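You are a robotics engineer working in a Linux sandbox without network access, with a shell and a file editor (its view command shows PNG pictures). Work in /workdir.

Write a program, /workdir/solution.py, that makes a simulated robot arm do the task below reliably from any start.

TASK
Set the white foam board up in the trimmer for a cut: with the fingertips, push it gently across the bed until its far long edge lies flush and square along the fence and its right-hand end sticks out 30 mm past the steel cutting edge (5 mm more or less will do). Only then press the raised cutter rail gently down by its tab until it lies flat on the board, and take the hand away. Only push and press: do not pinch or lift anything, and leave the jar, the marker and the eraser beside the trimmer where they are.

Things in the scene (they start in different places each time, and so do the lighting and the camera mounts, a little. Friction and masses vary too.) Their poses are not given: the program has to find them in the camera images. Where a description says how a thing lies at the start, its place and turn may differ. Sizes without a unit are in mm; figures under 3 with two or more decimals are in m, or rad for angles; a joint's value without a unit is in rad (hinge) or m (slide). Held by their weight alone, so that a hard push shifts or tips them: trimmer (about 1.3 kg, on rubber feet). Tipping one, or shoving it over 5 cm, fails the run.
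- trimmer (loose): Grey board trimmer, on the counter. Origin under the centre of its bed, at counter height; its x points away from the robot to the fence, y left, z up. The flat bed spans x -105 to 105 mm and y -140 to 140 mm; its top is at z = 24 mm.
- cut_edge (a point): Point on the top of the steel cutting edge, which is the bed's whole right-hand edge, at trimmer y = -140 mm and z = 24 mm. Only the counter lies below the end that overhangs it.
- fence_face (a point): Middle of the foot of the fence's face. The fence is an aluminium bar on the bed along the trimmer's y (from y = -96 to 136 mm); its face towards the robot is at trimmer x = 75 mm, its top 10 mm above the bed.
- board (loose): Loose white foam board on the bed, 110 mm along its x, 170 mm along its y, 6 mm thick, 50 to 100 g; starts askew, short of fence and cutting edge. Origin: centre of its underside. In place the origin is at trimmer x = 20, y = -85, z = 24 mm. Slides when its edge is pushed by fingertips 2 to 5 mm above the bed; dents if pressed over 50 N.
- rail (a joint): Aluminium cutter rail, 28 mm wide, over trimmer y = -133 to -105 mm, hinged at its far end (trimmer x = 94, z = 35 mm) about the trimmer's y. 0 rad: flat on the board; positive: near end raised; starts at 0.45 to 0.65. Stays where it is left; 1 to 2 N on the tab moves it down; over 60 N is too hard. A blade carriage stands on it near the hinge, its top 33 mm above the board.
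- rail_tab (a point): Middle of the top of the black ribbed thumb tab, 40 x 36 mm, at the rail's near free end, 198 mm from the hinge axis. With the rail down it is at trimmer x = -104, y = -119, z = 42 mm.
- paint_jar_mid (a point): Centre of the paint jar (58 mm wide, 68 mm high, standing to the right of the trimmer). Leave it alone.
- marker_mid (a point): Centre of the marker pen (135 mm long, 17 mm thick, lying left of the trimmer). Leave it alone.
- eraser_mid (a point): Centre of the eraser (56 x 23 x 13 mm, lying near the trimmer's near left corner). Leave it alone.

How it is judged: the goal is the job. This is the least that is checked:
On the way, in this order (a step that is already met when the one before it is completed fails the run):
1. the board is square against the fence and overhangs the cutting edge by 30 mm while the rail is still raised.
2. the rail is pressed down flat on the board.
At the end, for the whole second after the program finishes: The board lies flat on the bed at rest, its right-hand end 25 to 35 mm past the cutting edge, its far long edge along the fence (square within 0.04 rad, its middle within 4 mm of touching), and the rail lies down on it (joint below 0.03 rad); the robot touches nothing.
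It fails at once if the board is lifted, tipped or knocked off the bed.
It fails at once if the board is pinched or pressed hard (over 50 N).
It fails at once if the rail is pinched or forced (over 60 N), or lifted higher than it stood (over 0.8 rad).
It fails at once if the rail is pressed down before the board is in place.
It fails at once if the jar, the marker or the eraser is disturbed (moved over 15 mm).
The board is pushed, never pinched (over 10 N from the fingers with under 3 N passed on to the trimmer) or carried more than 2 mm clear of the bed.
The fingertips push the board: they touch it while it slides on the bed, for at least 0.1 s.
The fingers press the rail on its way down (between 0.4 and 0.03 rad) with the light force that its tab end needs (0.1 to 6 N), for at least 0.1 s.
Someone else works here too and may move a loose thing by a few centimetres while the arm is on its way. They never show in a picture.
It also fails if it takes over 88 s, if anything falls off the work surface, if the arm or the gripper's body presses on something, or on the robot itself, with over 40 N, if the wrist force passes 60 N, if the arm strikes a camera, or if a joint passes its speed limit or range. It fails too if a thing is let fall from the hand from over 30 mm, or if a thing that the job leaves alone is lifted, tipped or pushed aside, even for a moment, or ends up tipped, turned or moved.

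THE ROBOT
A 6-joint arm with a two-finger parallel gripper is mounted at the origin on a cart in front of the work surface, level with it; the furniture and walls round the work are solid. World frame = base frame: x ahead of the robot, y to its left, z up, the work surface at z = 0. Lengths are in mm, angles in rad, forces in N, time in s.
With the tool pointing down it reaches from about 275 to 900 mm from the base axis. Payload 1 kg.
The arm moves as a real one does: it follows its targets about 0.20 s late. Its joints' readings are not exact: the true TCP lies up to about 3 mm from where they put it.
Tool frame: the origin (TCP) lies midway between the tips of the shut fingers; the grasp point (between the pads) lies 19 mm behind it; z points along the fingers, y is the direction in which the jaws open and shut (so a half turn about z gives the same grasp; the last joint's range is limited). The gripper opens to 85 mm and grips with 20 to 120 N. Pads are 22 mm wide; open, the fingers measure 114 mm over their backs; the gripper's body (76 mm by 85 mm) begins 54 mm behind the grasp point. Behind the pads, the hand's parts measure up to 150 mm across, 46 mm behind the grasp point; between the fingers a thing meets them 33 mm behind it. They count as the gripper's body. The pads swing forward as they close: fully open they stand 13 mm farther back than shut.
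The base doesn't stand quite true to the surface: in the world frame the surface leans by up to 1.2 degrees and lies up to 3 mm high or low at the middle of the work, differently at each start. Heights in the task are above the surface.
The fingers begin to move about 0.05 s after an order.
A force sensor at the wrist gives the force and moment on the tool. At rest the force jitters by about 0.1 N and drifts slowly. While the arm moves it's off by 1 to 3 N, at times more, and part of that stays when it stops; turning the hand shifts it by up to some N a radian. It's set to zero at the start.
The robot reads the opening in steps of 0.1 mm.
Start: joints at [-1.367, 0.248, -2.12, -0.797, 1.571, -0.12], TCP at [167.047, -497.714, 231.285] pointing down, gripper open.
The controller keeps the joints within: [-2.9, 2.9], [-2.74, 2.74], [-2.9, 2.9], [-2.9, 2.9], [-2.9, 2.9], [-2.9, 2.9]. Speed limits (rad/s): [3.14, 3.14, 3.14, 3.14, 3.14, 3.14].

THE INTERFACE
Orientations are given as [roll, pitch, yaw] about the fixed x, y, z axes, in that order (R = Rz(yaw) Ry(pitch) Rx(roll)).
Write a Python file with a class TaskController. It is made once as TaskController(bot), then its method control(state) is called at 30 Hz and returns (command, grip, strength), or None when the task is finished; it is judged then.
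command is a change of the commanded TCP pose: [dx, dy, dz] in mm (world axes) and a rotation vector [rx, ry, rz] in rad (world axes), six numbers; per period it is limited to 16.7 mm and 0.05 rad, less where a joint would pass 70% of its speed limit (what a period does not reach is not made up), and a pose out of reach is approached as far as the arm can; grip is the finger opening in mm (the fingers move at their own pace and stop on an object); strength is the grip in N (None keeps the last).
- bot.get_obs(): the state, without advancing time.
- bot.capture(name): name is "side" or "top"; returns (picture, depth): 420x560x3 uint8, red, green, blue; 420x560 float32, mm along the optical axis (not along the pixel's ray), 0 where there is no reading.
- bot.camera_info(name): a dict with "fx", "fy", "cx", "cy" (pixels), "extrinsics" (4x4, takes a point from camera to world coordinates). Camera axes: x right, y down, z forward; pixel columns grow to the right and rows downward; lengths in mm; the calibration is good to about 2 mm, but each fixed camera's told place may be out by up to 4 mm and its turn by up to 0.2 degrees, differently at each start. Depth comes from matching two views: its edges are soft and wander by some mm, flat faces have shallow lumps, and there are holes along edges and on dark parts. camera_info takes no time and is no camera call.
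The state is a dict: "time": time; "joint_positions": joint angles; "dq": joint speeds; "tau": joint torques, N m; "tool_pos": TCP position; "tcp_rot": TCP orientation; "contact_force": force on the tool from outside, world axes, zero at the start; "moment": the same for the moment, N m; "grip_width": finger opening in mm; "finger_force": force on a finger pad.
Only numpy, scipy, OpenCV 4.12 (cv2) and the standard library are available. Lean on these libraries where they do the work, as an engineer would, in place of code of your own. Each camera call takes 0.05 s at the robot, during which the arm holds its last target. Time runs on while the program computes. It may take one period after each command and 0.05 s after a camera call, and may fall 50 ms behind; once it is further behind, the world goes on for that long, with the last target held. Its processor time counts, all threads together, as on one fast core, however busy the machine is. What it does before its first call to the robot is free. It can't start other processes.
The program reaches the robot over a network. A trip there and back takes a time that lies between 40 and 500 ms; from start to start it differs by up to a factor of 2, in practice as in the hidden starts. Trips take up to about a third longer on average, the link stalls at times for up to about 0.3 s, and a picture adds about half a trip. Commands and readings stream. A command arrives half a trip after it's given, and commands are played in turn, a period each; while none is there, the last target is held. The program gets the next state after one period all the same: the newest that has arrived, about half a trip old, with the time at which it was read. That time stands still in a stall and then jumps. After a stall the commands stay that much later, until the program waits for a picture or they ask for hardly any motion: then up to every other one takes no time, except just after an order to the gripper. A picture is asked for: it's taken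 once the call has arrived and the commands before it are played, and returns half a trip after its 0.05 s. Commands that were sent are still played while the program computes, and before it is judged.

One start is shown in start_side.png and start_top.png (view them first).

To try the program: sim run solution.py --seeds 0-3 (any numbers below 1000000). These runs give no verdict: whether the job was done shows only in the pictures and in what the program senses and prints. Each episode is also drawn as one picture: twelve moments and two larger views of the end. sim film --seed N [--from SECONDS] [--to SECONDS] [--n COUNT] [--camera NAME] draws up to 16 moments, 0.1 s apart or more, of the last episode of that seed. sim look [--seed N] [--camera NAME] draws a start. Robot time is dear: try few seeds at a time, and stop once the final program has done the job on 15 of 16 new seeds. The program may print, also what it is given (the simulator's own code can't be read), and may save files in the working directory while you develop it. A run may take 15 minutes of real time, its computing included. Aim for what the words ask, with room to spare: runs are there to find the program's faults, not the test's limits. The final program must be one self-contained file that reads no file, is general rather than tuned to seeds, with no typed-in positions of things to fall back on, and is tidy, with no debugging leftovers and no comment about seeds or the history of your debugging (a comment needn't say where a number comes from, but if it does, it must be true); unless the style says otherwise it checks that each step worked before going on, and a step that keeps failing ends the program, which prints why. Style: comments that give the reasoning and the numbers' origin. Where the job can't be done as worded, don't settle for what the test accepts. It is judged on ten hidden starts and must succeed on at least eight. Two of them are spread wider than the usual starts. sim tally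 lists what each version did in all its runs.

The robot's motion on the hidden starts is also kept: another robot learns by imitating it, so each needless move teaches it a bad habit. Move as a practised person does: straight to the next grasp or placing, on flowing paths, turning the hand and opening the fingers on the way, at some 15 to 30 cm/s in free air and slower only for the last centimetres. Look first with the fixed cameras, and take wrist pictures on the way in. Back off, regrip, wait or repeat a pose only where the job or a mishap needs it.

View /workdir/start_side.png

View /workdir/start_top.png

```bash
cd /workdir; ls -la; sim --help; sim run --help; sim film --help; sim look --help; nproc; python3 -c "import sys,scipy,numpy;print(sys.version,scipy.__version__,numpy.__version__)"; python3 -c "import matplotlib"
```

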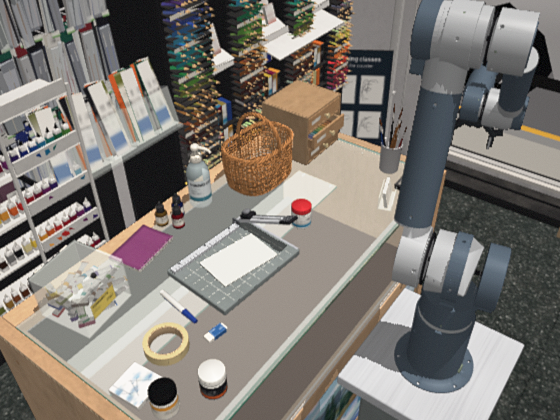

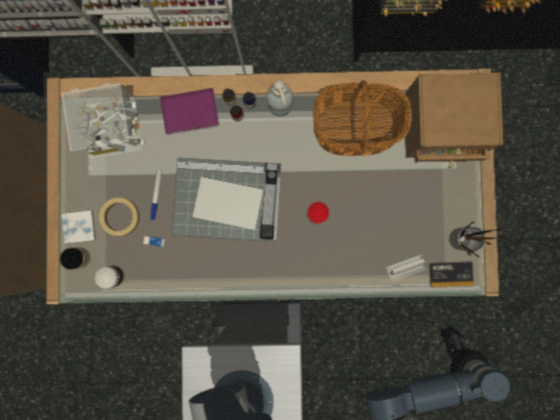

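```text
total 784
drwxr-xr-x  3 agent agent   4096 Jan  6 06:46 .
drwxr-xr-x 23 root  root    4096 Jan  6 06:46 ..
drwxr-xr-x  2 agent agent   4096 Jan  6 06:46 pics
-rw-r--r--  1 agent agent 429536 Jan  1  1970 start_side.png
-rw-r--r--  1 agent agent 359379 Jan  1  1970 start_top.png
usage: sim [-h] {run,look,film,tally} ...

positional arguments:
  {run,look,film,tally}

options:
  -h, --help            show this help message and exit
usage: sim run [-h] [--seeds SEEDS] [--film] program

positional arguments:
  program

options:
  -h, --help     show this help message and exit
  --seeds SEEDS
  --film
usage: sim film [-h] [--seed SEED] [--from START] [--to STOP] [--n N]
                [--camera CAMERA]

options:
  -h, --help       show this help message and exit
  --seed SEED
  --from START
  --to STOP
  --n N
  --camera CAMERA
usage: sim look [-h] [--seed SEED] [--camera CAMERA]

options:
  -h, --help       show this help message and exit
  --seed SEED
  --camera CAMERA
4
3.13.15 (main, Aug  5 2026, 12:25:43) [GCC 15.3.0] 1.16.1 2.3.5
Traceback (most recent call last):
  File "<string>", line 1, in <module>
    import matplotlib
ModuleNotFoundError: No module named 'matplotlib'
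```

```bash
cd /workdir; mkdir -p data; cat > grab.py <<'E'
import numpy as np, pickle, time, os
class TaskController:
    def __init__(s, bot):
        s.bot=bot; d={}
        print(bot.get_obs())
        for n in ("top","side"):
            d[n+'_info']=bot.camera_info(n)
            d[n]=[]
            for i in range(3):
                d[n].append(bot.capture(n)); print(n,bot.get_obs()['time'])
            print(d[n+'_info'])
        pickle.dump(d,open('/workdir/data/g_%d.pkl'%(time.time()*1000),'wb'))
    def control(s,st):
        return None
E
sim run grab.py --seeds 0-3; ls data pics
```

```text
seed 0: ran (2.41 s)
  peaks (forces smoothed over 0.04 s; joint_speed as a share of its limit): {'wrist_N': 0.58, 'joint_speed': 0.01}
  printed:
    {'time': 0.0, 'joint_positions': array([-1.36707274,  0.25325035, -2.12683013, -0.79084684,  1.57083143,
           -0.12016847]), 'dq': array([-0.00161022,  0.01446593, -0.02110178,  0.01918781, -0.00172827,
            0.00033666]), 'tau': array([-9.42624085e-02, -2.08573919e+01,  1.20979496e+01, -3.42862973e+00,
            5.78441709e-03,  2.10616206e-03]), 'tool_pos': array([ 166.06682   , -492.86243027,  224.41816432]), 'tcp_rot': array([-3.1393473 ,  0.01830013, -1.24688404]), 'contact_force': array([0., 0., 0.]), 'moment': array([-3.44680031e-05, -4.84975816e-04,  2.93366915e-04]), 'finger_force': 0.0, 'grip_width': 85.40400000000001}
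    top 0.1333
    top 0.3667
    top 0.55
    {'fx': 530.46422446944, 'fy': 530.46422446944, 'cx': 283.9247295515918, 'cy': 217.45652457227152, 'extrinsics': array([[ 4.10595473e-03, -9.98115928e-01,  6.12187467e-02,
             4.21905740e+02],
           [-9.99947406e-01, -3.52271908e-03,  9.63196387e-03,
            -1.33584866e+02],
           [-9.39816012e-03, -6.12550754e-02, -9.98077898e-01,
             1.43158600e+03],
           [ 0.00000000e+00,  0.00000000e+00,  0.00000000e+00,
             1.00000000e+00]])}
    side 0.7083
    side 0.9083
    side 1.0667
    {'fx': 572.6549206568403, 'fy': 572.6549206568403, 'cx': 278.6248136680102, 'cy': 206.95254539766452, 'extrinsics': array([[-8.25246953e-01, -3.44405089e-01,  4.47607642e-01,
            -1.96066896e+02],
           [-5.64466413e-01,  5.29043893e-01, -6.33632565e-01,
             8.11185373e+02],
           [-1.85778099e-02, -7.75562824e-01, -6.30996966e-01,
             1.07733452e+03],
           [ 0.00000000e+00,  0.00000000e+00,  0.00000000e+00,
             1.00000000e+00]])}
seed 1: ran (2.75 s)
  peaks (forces smoothed over 0.04 s; joint_speed as a share of its limit): {'wrist_N': 0.07, 'joint_speed': 0.0}
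  printed:
    {'time': 0.0, 'joint_positions': array([-1.36721127,  0.24764749, -2.1267297 , -0.79081508,  1.57071294,
           -0.12008379]), 'dq': array([-0.00089583,  0.00058904, -0.00137062,  0.00116249, -0.00017126,
            0.00085678]), 'tau': array([ 3.39610106e-01, -2.76862051e+01,  1.18127305e+01, -3.43289961e+00,
            2.98270207e-02,  5.19903928e-03]), 'tool_pos': array([ 166.0594524 , -493.31337549,  227.34773006]), 'tcp_rot': array([-3.14014607,  0.01268384, -1.24711777]), 'contact_force': array([0., 0., 0.]), 'moment': array([0.00562115, 0.00374721, 0.00211811]), 'finger_force': 0.0, 'grip_width': 85.40400000000001}
    top 0.1833
    top 0.3917
    top 0.625
    {'fx': 530.46422446944, 'fy': 530.46422446944, 'cx': 283.9247295515918, 'cy': 217.45652457227152, 'extrinsics': array([[-1.92489474e-02, -9.99609525e-01,  2.02552399e-02,
             4.47280390e+02],
           [-9.99777618e-01,  1.90697492e-02, -9.00329372e-03,
            -1.27532381e+02],
           [ 8.61351581e-03, -2.04240394e-02, -9.99754303e-01,
             1.42668759e+03],
           [ 0.00000000e+00,  0.00000000e+00,  0.00000000e+00,
             1.00000000e+00]])}
    side 0.85
    side 1.1333
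    side 1.3667
    {'fx': 572.6549206568403, 'fy': 572.6549206568403, 'cx': 278.6248136680102, 'cy': 206.95254539766452, 'extrinsics': array([[-8.33649152e-01, -3.60567314e-01,  4.18354279e-01,
            -1.60824682e+02],
           [-5.52232254e-01,  5.32827523e-01, -6.41197605e-01,
             8.29513422e+02],
           [ 8.28422459e-03, -7.65562566e-01, -6.43308113e-01,
             1.09655528e+03],
           [ 0.00000000e+00,  0.00000000e+00,  0.00000000e+00,
             1.00000000e+00]])}
seed 2: ran (2.68 s)
  peaks (forces smoothed over 0.04 s; joint_speed as a share of its limit): {'wrist_N': 0.06, 'joint_speed': 0.0}
  printed:
    {'time': 0.0, 'joint_positions': array([-1.36697116,  0.24764823, -2.12677996, -0.79076052,  1.57082313,
           -0.12005816]), 'dq': array([-1.12605051e-03,  5.37708544e-06,  2.71895808e-06,  3.25949173e-04,
           -6.28732061e-04, -6.34217862e-04]), 'tau': array([-1.95242464e-01, -2.74348525e+01,  1.19301710e+01, -3.44797665e+00,
            2.08836873e-03, -4.35704512e-03]), 'tool_pos': array([ 166.19504269, -493.23300656,  227.31650322]), 'tcp_rot': array([-3.14002436,  0.01277547, -1.24690315]), 'contact_force': array([0., 0., 0.]), 'moment': array([-8.62909607e-05,  8.16629629e-04,  6.15815056e-04]), 'finger_force': 0.0, 'grip_width': 85.40400000000001}
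    top 0.2417
    top 0.4667
    top 0.65
    {'fx': 530.46422446944, 'fy': 530.46422446944, 'cx': 283.9247295515918, 'cy': 217.45652457227152, 'extrinsics': array([[-2.90721146e-02, -9.97674433e-01,  6.16484950e-02,
             4.03068140e+02],
           [-9.99415169e-01,  3.01229003e-02,  1.61842572e-02,
            -1.55811835e+02],
           [-1.80036511e-02, -6.11419305e-02, -9.97966699e-01,
             1.45147468e+03],
           [ 0.00000000e+00,  0.00000000e+00,  0.00000000e+00,
             1.00000000e+00]])}
    side 0.8917
    side 1.0917
    side 1.325
    {'fx': 572.6549206568403, 'fy': 572.6549206568403, 'cx': 278.6248136680102, 'cy': 206.95254539766452, 'extrinsics': array([[-8.20016610e-01, -3.47470304e-01,  4.54793521e-01,
            -1.78209797e+02],
           [-5.71519024e-01,  5.39661060e-01, -6.18168218e-01,
             8.06955171e+02],
           [-3.06392553e-02, -7.66831356e-01, -6.41116922e-01,
             1.09173216e+03],
           [ 0.00000000e+00,  0.00000000e+00,  0.00000000e+00,
             1.00000000e+00]])}
seed 3: ran (2.26 s)
  peaks (forces smoothed over 0.04 s; joint_speed as a share of its limit): {'wrist_N': 0.59, 'joint_speed': 0.01}
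  printed:
    {'time': 0.0, 'joint_positions': array([-1.36690552,  0.25335494, -2.12682668, -0.79086916,  1.57100372,
           -0.1201008 ]), 'dq': array([-0.00227749,  0.01501732, -0.02021639,  0.01913518, -0.00243569,
           -0.00063436]), 'tau': array([-4.29947693e-01, -2.11576831e+01,  1.19925678e+01, -3.41290050e+00,
           -9.75736135e-03, -1.05440743e-03]), 'tool_pos': array([ 166.18735422, -492.82606233,  224.36965071]), 'tcp_rot': array([-3.13916804,  0.01835789, -1.24678438]), 'contact_force': array([0., 0., 0.]), 'moment': array([-0.00442522,  0.00069311,  0.00337345]), 'finger_force': 0.0, 'grip_width': 85.40400000000001}
    top 0.125
    top 0.275
    top 0.45
    {'fx': 530.46422446944, 'fy': 530.46422446944, 'cx': 283.9247295515918, 'cy': 217.45652457227152, 'extrinsics': array([[-1.24547710e-02, -9.97835490e-01,  6.45694552e-02,
             3.94953809e+02],
           [-9.99870940e-01,  1.30834903e-02,  9.32340784e-03,
            -1.44539089e+02],
           [-1.01480211e-02, -6.44450009e-02, -9.97869661e-01,
             1.44379864e+03],
           [ 0.00000000e+00,  0.00000000e+00,  0.00000000e+00,
             1.00000000e+00]])}
    side 0.6
    side 0.7667
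    side 0.925
    {'fx': 572.6549206568403, 'fy': 572.6549206568403, 'cx': 278.6248136680102, 'cy': 206.95254539766452, 'extrinsics': array([[-7.95562632e-01, -3.84621618e-01,  4.68130654e-01,
            -2.18069805e+02],
           [-6.05857365e-01,  4.99779823e-01, -6.18996755e-01,
             8.12507847e+02],
           [ 4.11727819e-03, -7.76071092e-01, -6.30631991e-01,
             1.06705544e+03],
           [ 0.00000000e+00,  0.00000000e+00,  0.00000000e+00,
             1.00000000e+00]])}
4 run
data:
g_1799218039009.pkl
g_1799218039411.pkl
g_1799218039496.pkl
g_1799218039589.pkl

pics:
```

```bash
cd /workdir; cat > v.py <<'E'
import numpy as np, pickle, glob, cv2
def cloud(dep,info):
    v,u=np.mgrid[:420,:560]
    P=np.stack([(u-info['cx'])/info['fx']*dep,(v-info['cy'])/info['fy']*dep,dep],-1)
    E=info['extrinsics']; return P@E[:3,:3].T+E[:3,3]
def proj(p,info):
    E=info['extrinsics']; q=(np.array(p)-E[:3,3])@E[:3,:3]
    return np.array([q[...,0]/q[...,2]*info['fx']+info['cx'],q[...,1]/q[...,2]*info['fy']+info['cy']]).T
if __name__=='__main__':
  for n in('top','side'):
    rows=[]
    for f in sorted(glob.glob('data/g_*')):
        d=pickle.load(open(f,'rb')); im,dep=d[n][0]; info=d[n+'_info']
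        u,v=proj([480,0,20],info).astype(int)
        z=cloud(dep,info)[...,2]
        zz=cv2.applyColorMap(np.clip((z+10)*4,0,255).astype(np.uint8),cv2.COLORMAP_TURBO); zz[dep==0]=0
        sl=np.s_[v-65:v+65,u-95:u+95]
        rows.append(np.hstack([cv2.resize(im[sl][...,::-1],None,fx=4,fy=4,interpolation=cv2.INTER_CUBIC),cv2.resize(zz[sl],None,fx=4,fy=4,interpolation=cv2.INTER_NEAREST)]))
        print(np.std(d[n][0][0][sl].astype(float)-d[n][1][0][sl]), np.median(np.abs(d[n][0][1][sl]-d[n][1][1][sl])))
    cv2.imwrite(f'pics/{n}a.png',np.vstack(rows[:2]));cv2.imwrite(f'pics/{n}b.png',np.vstack(rows[2:]))
E
python3 v.py; ls -R pics
```

View /workdir/pics/topa.png

View /workdir/pics/topb.png

View /workdir/pics/sidea.png

```text
1.8280649779165863 3.621338
1.8355956424611255 3.3950806
1.9241016387725205 3.3463745
1.840556377447022 3.4801636
1.6044091987326918 4.5127563
1.597319998196599 4.6048584
1.5472407605443554 4.555725
1.5408468855473898 4.5724487
pics:
sidea.png
sideb.png
topa.png
topb.png
```

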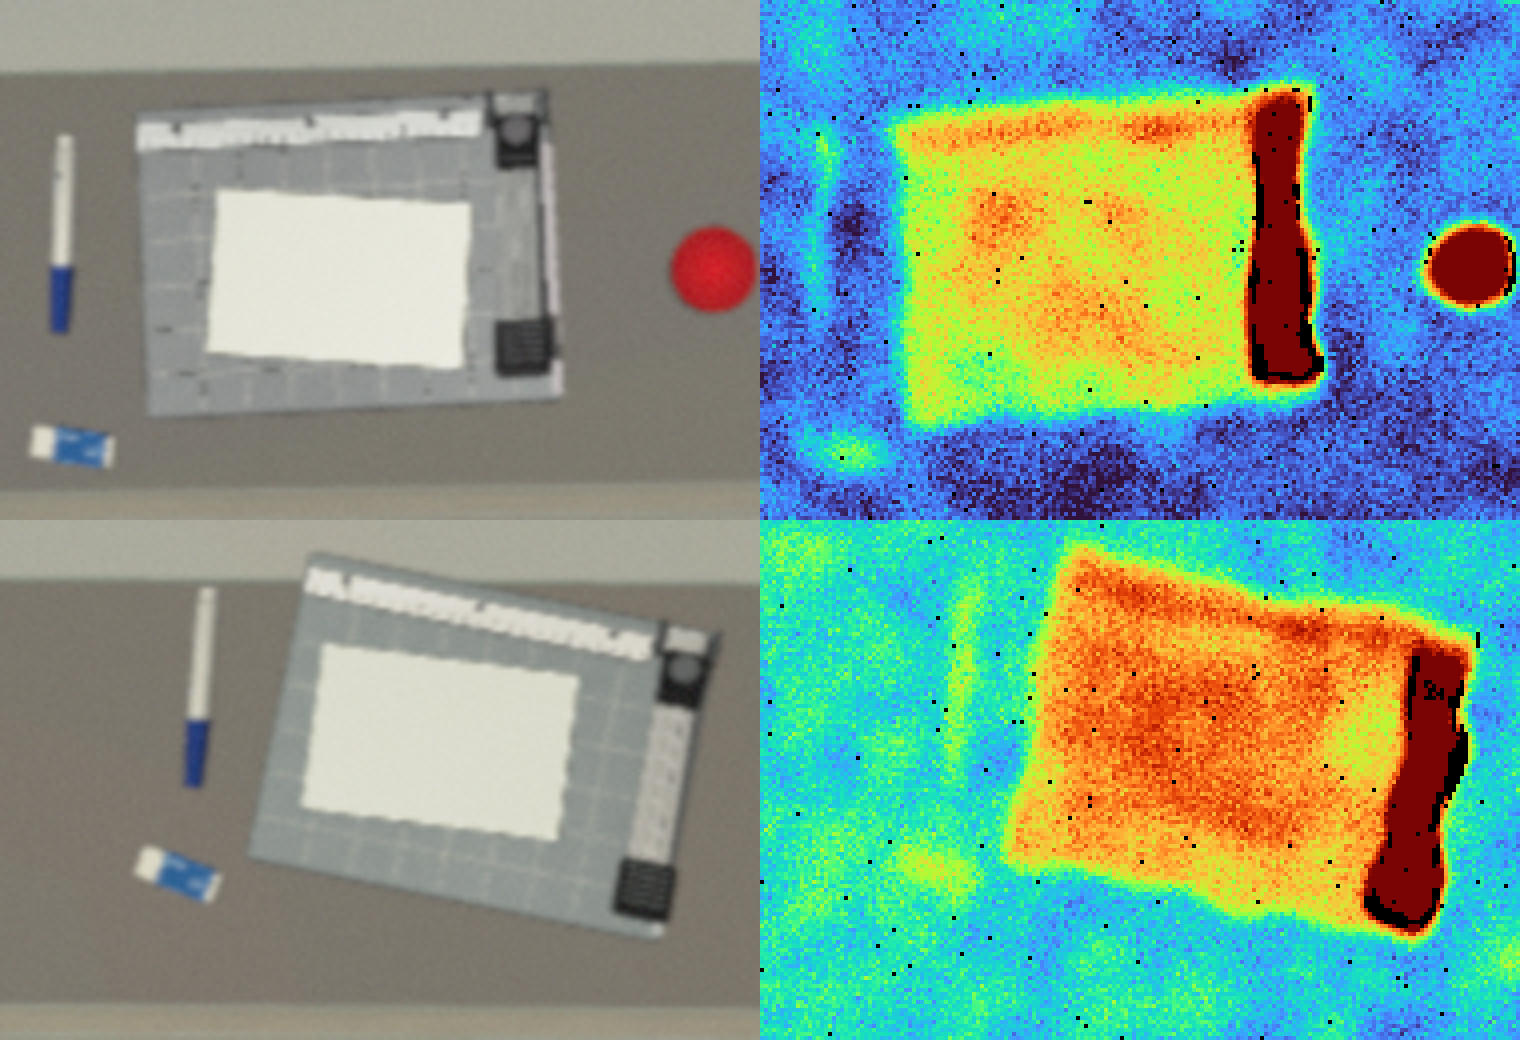

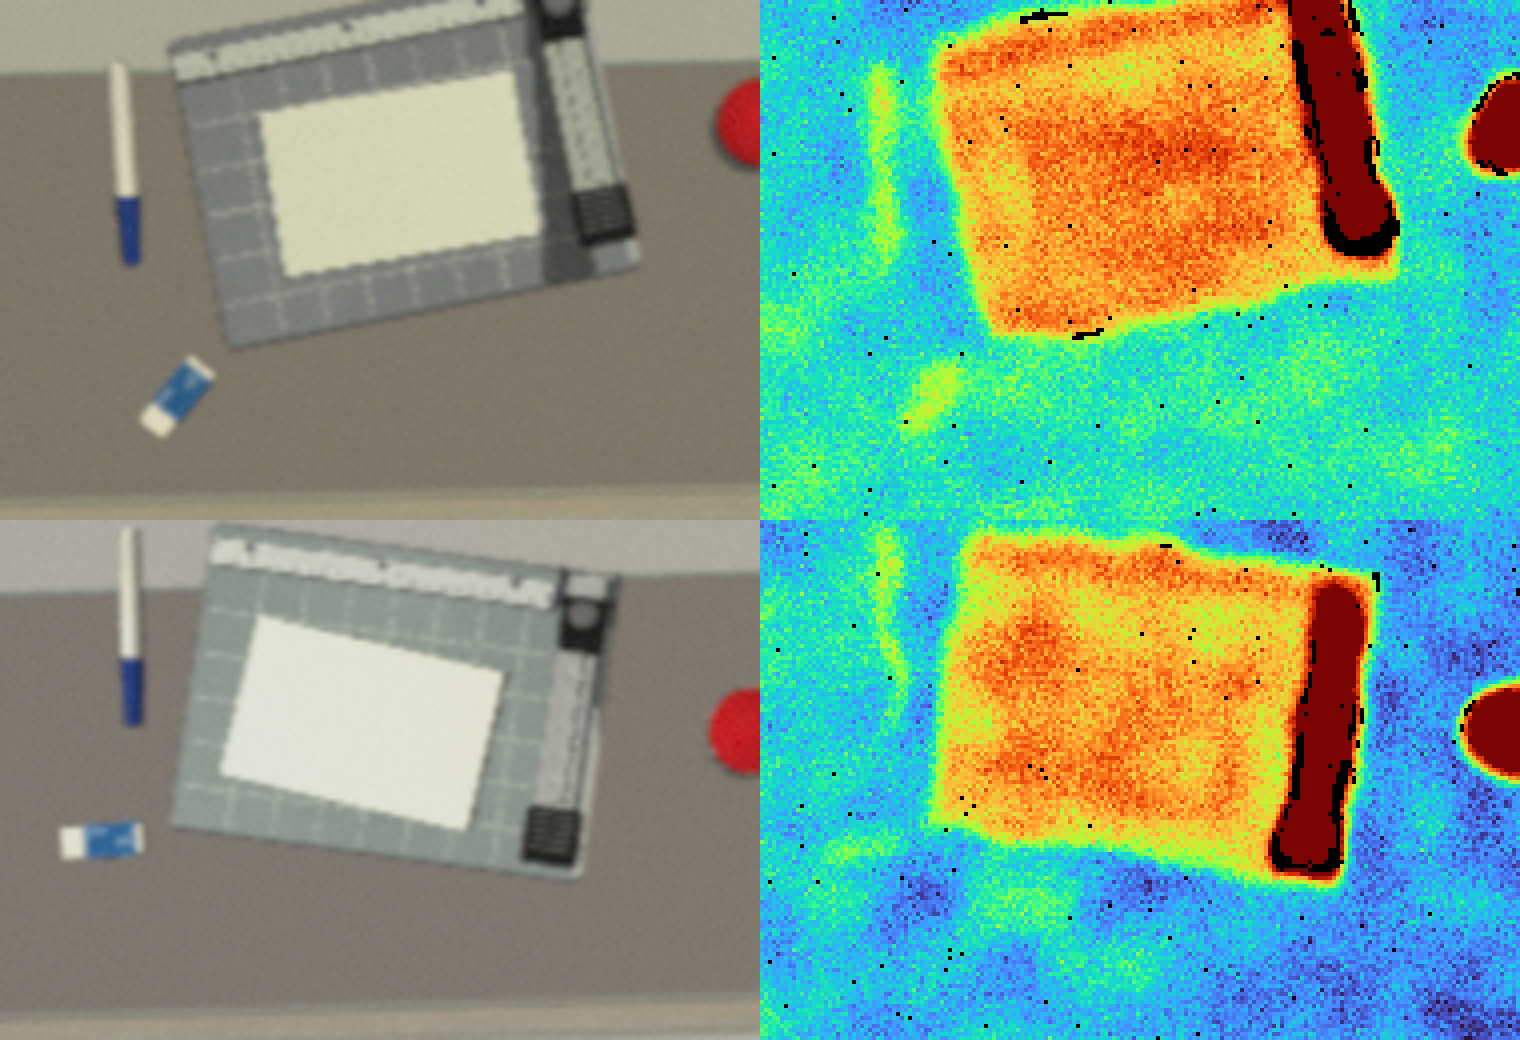

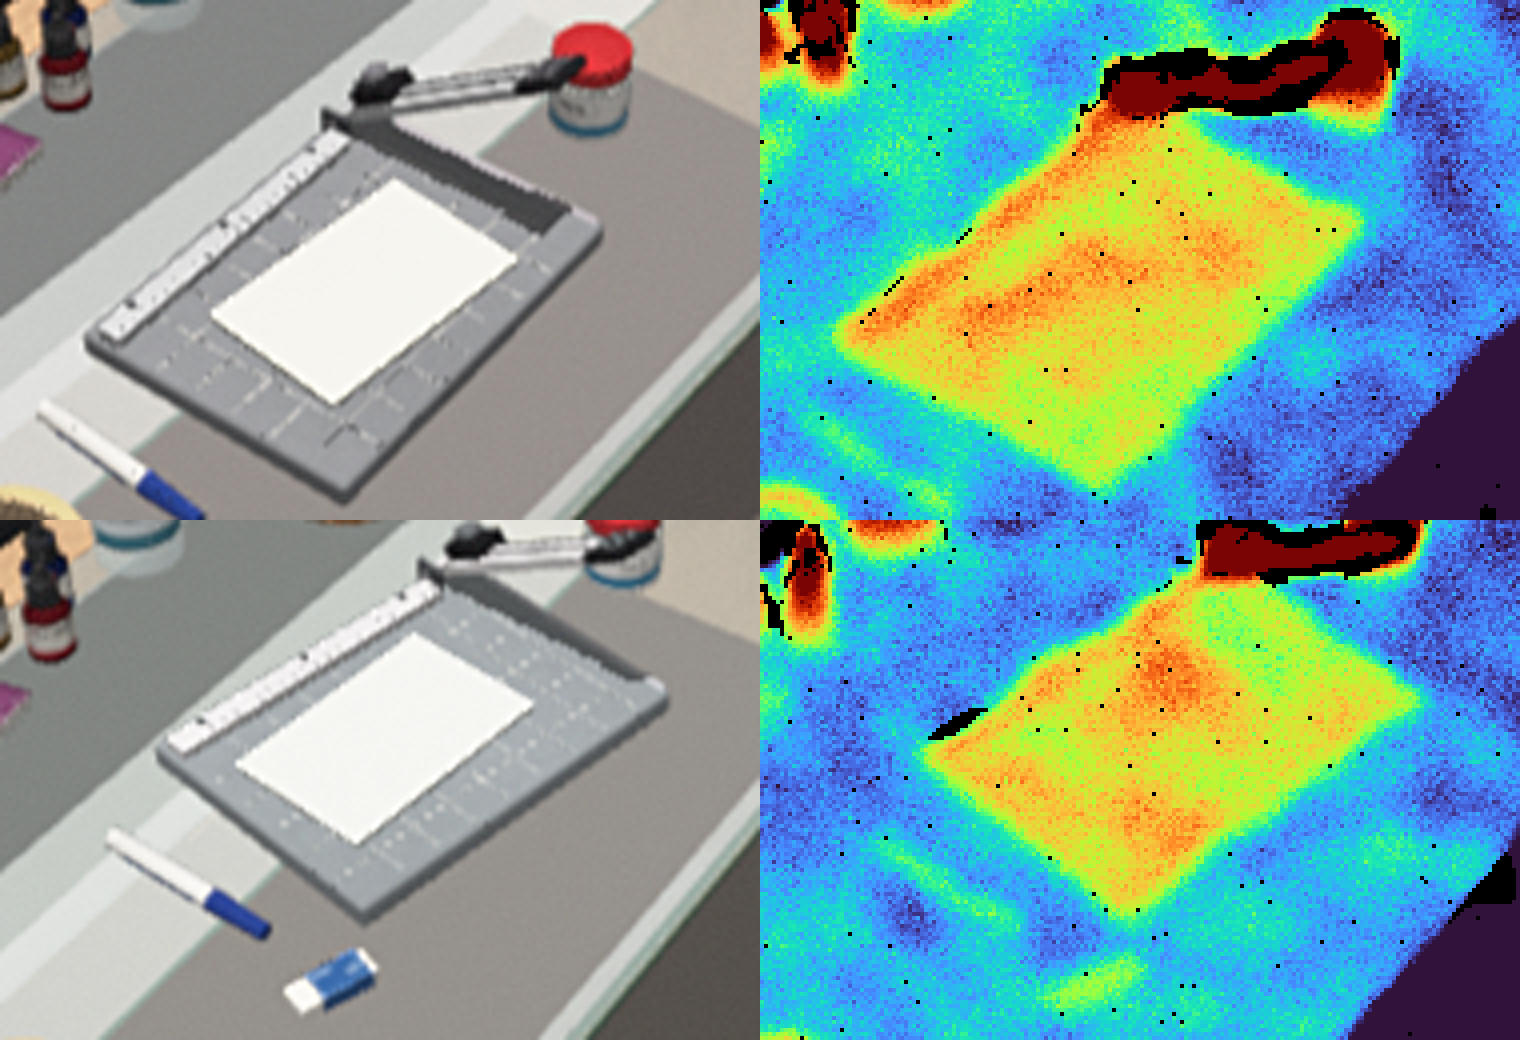

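```bash
cd /workdir; cat > v2.py <<'E'
from v import *
rows=[]
for f in sorted(glob.glob('data/g_*')):
    d=pickle.load(open(f,'rb')); r=[]
    for n in('top','side'):
      for k in range(2):
        im,dep=d[n][k]; info=d[n+'_info']
        P=cloud(dep,info); m=(dep>0)&(P[...,0]>290)&(P[...,0]<760)&(abs(P[...,1])<450)&(abs(P[...,2])<40)
        Q=P[m]; A=np.c_[Q[:,0]-500,Q[:,1],np.ones(len(Q))]; c=np.array([0,0,np.percentile(Q[:,2],35)])
        for t in (15,10,8,8,8,8):
            i=abs(Q[:,2]-A@c)<t; c=np.linalg.lstsq(A[i],Q[i,2],rcond=None)[0]
        print(n,np.degrees(c[:2]).round(2),c[2].round(1),i.mean().round(2))
      z=P[...,2]-c[0]*(P[...,0]-500)-c[1]*P[...,1]-c[2]
      z=cv2.GaussianBlur(z,(0,0),1)
      zz=cv2.applyColorMap(np.clip((z+15)*5,0,255).astype(np.uint8),cv2.COLORMAP_TURBO); zz[dep==0]=0
      r.append(zz)
    rows.append(np.vstack(r))
cv2.imwrite('pics/pl.png',np.hstack(rows[:3]))
E
python3 v2.py
```

View /workdir/pics/pl.png

```text
top [1.11 0.2 ] 0.4 0.74
top [1.06 0.21] 0.4 0.73
side [1.32 0.06] 3.9 0.68
side [1.36 0.1 ] 3.8 0.69
top [-0.05  0.58] 9.6 0.77
top [-0.05  0.57] 10.1 0.77
side [-0.03  0.77] 4.3 0.71
side [-0.25  0.74] 4.7 0.69
top [-0.69  0.13] 9.5 0.77
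top [-0.77  0.08] 9.2 0.77
side [-1.02 -0.14] 2.8 0.7
side [-1.16 -0.24] 2.6 0.7
top [0.44 0.88] 5.6 0.73
top [0.38 0.92] 6.0 0.75
side [0.26 1.01] 0.7 0.69
side [0.1  1.07] 0.7 0.7
```

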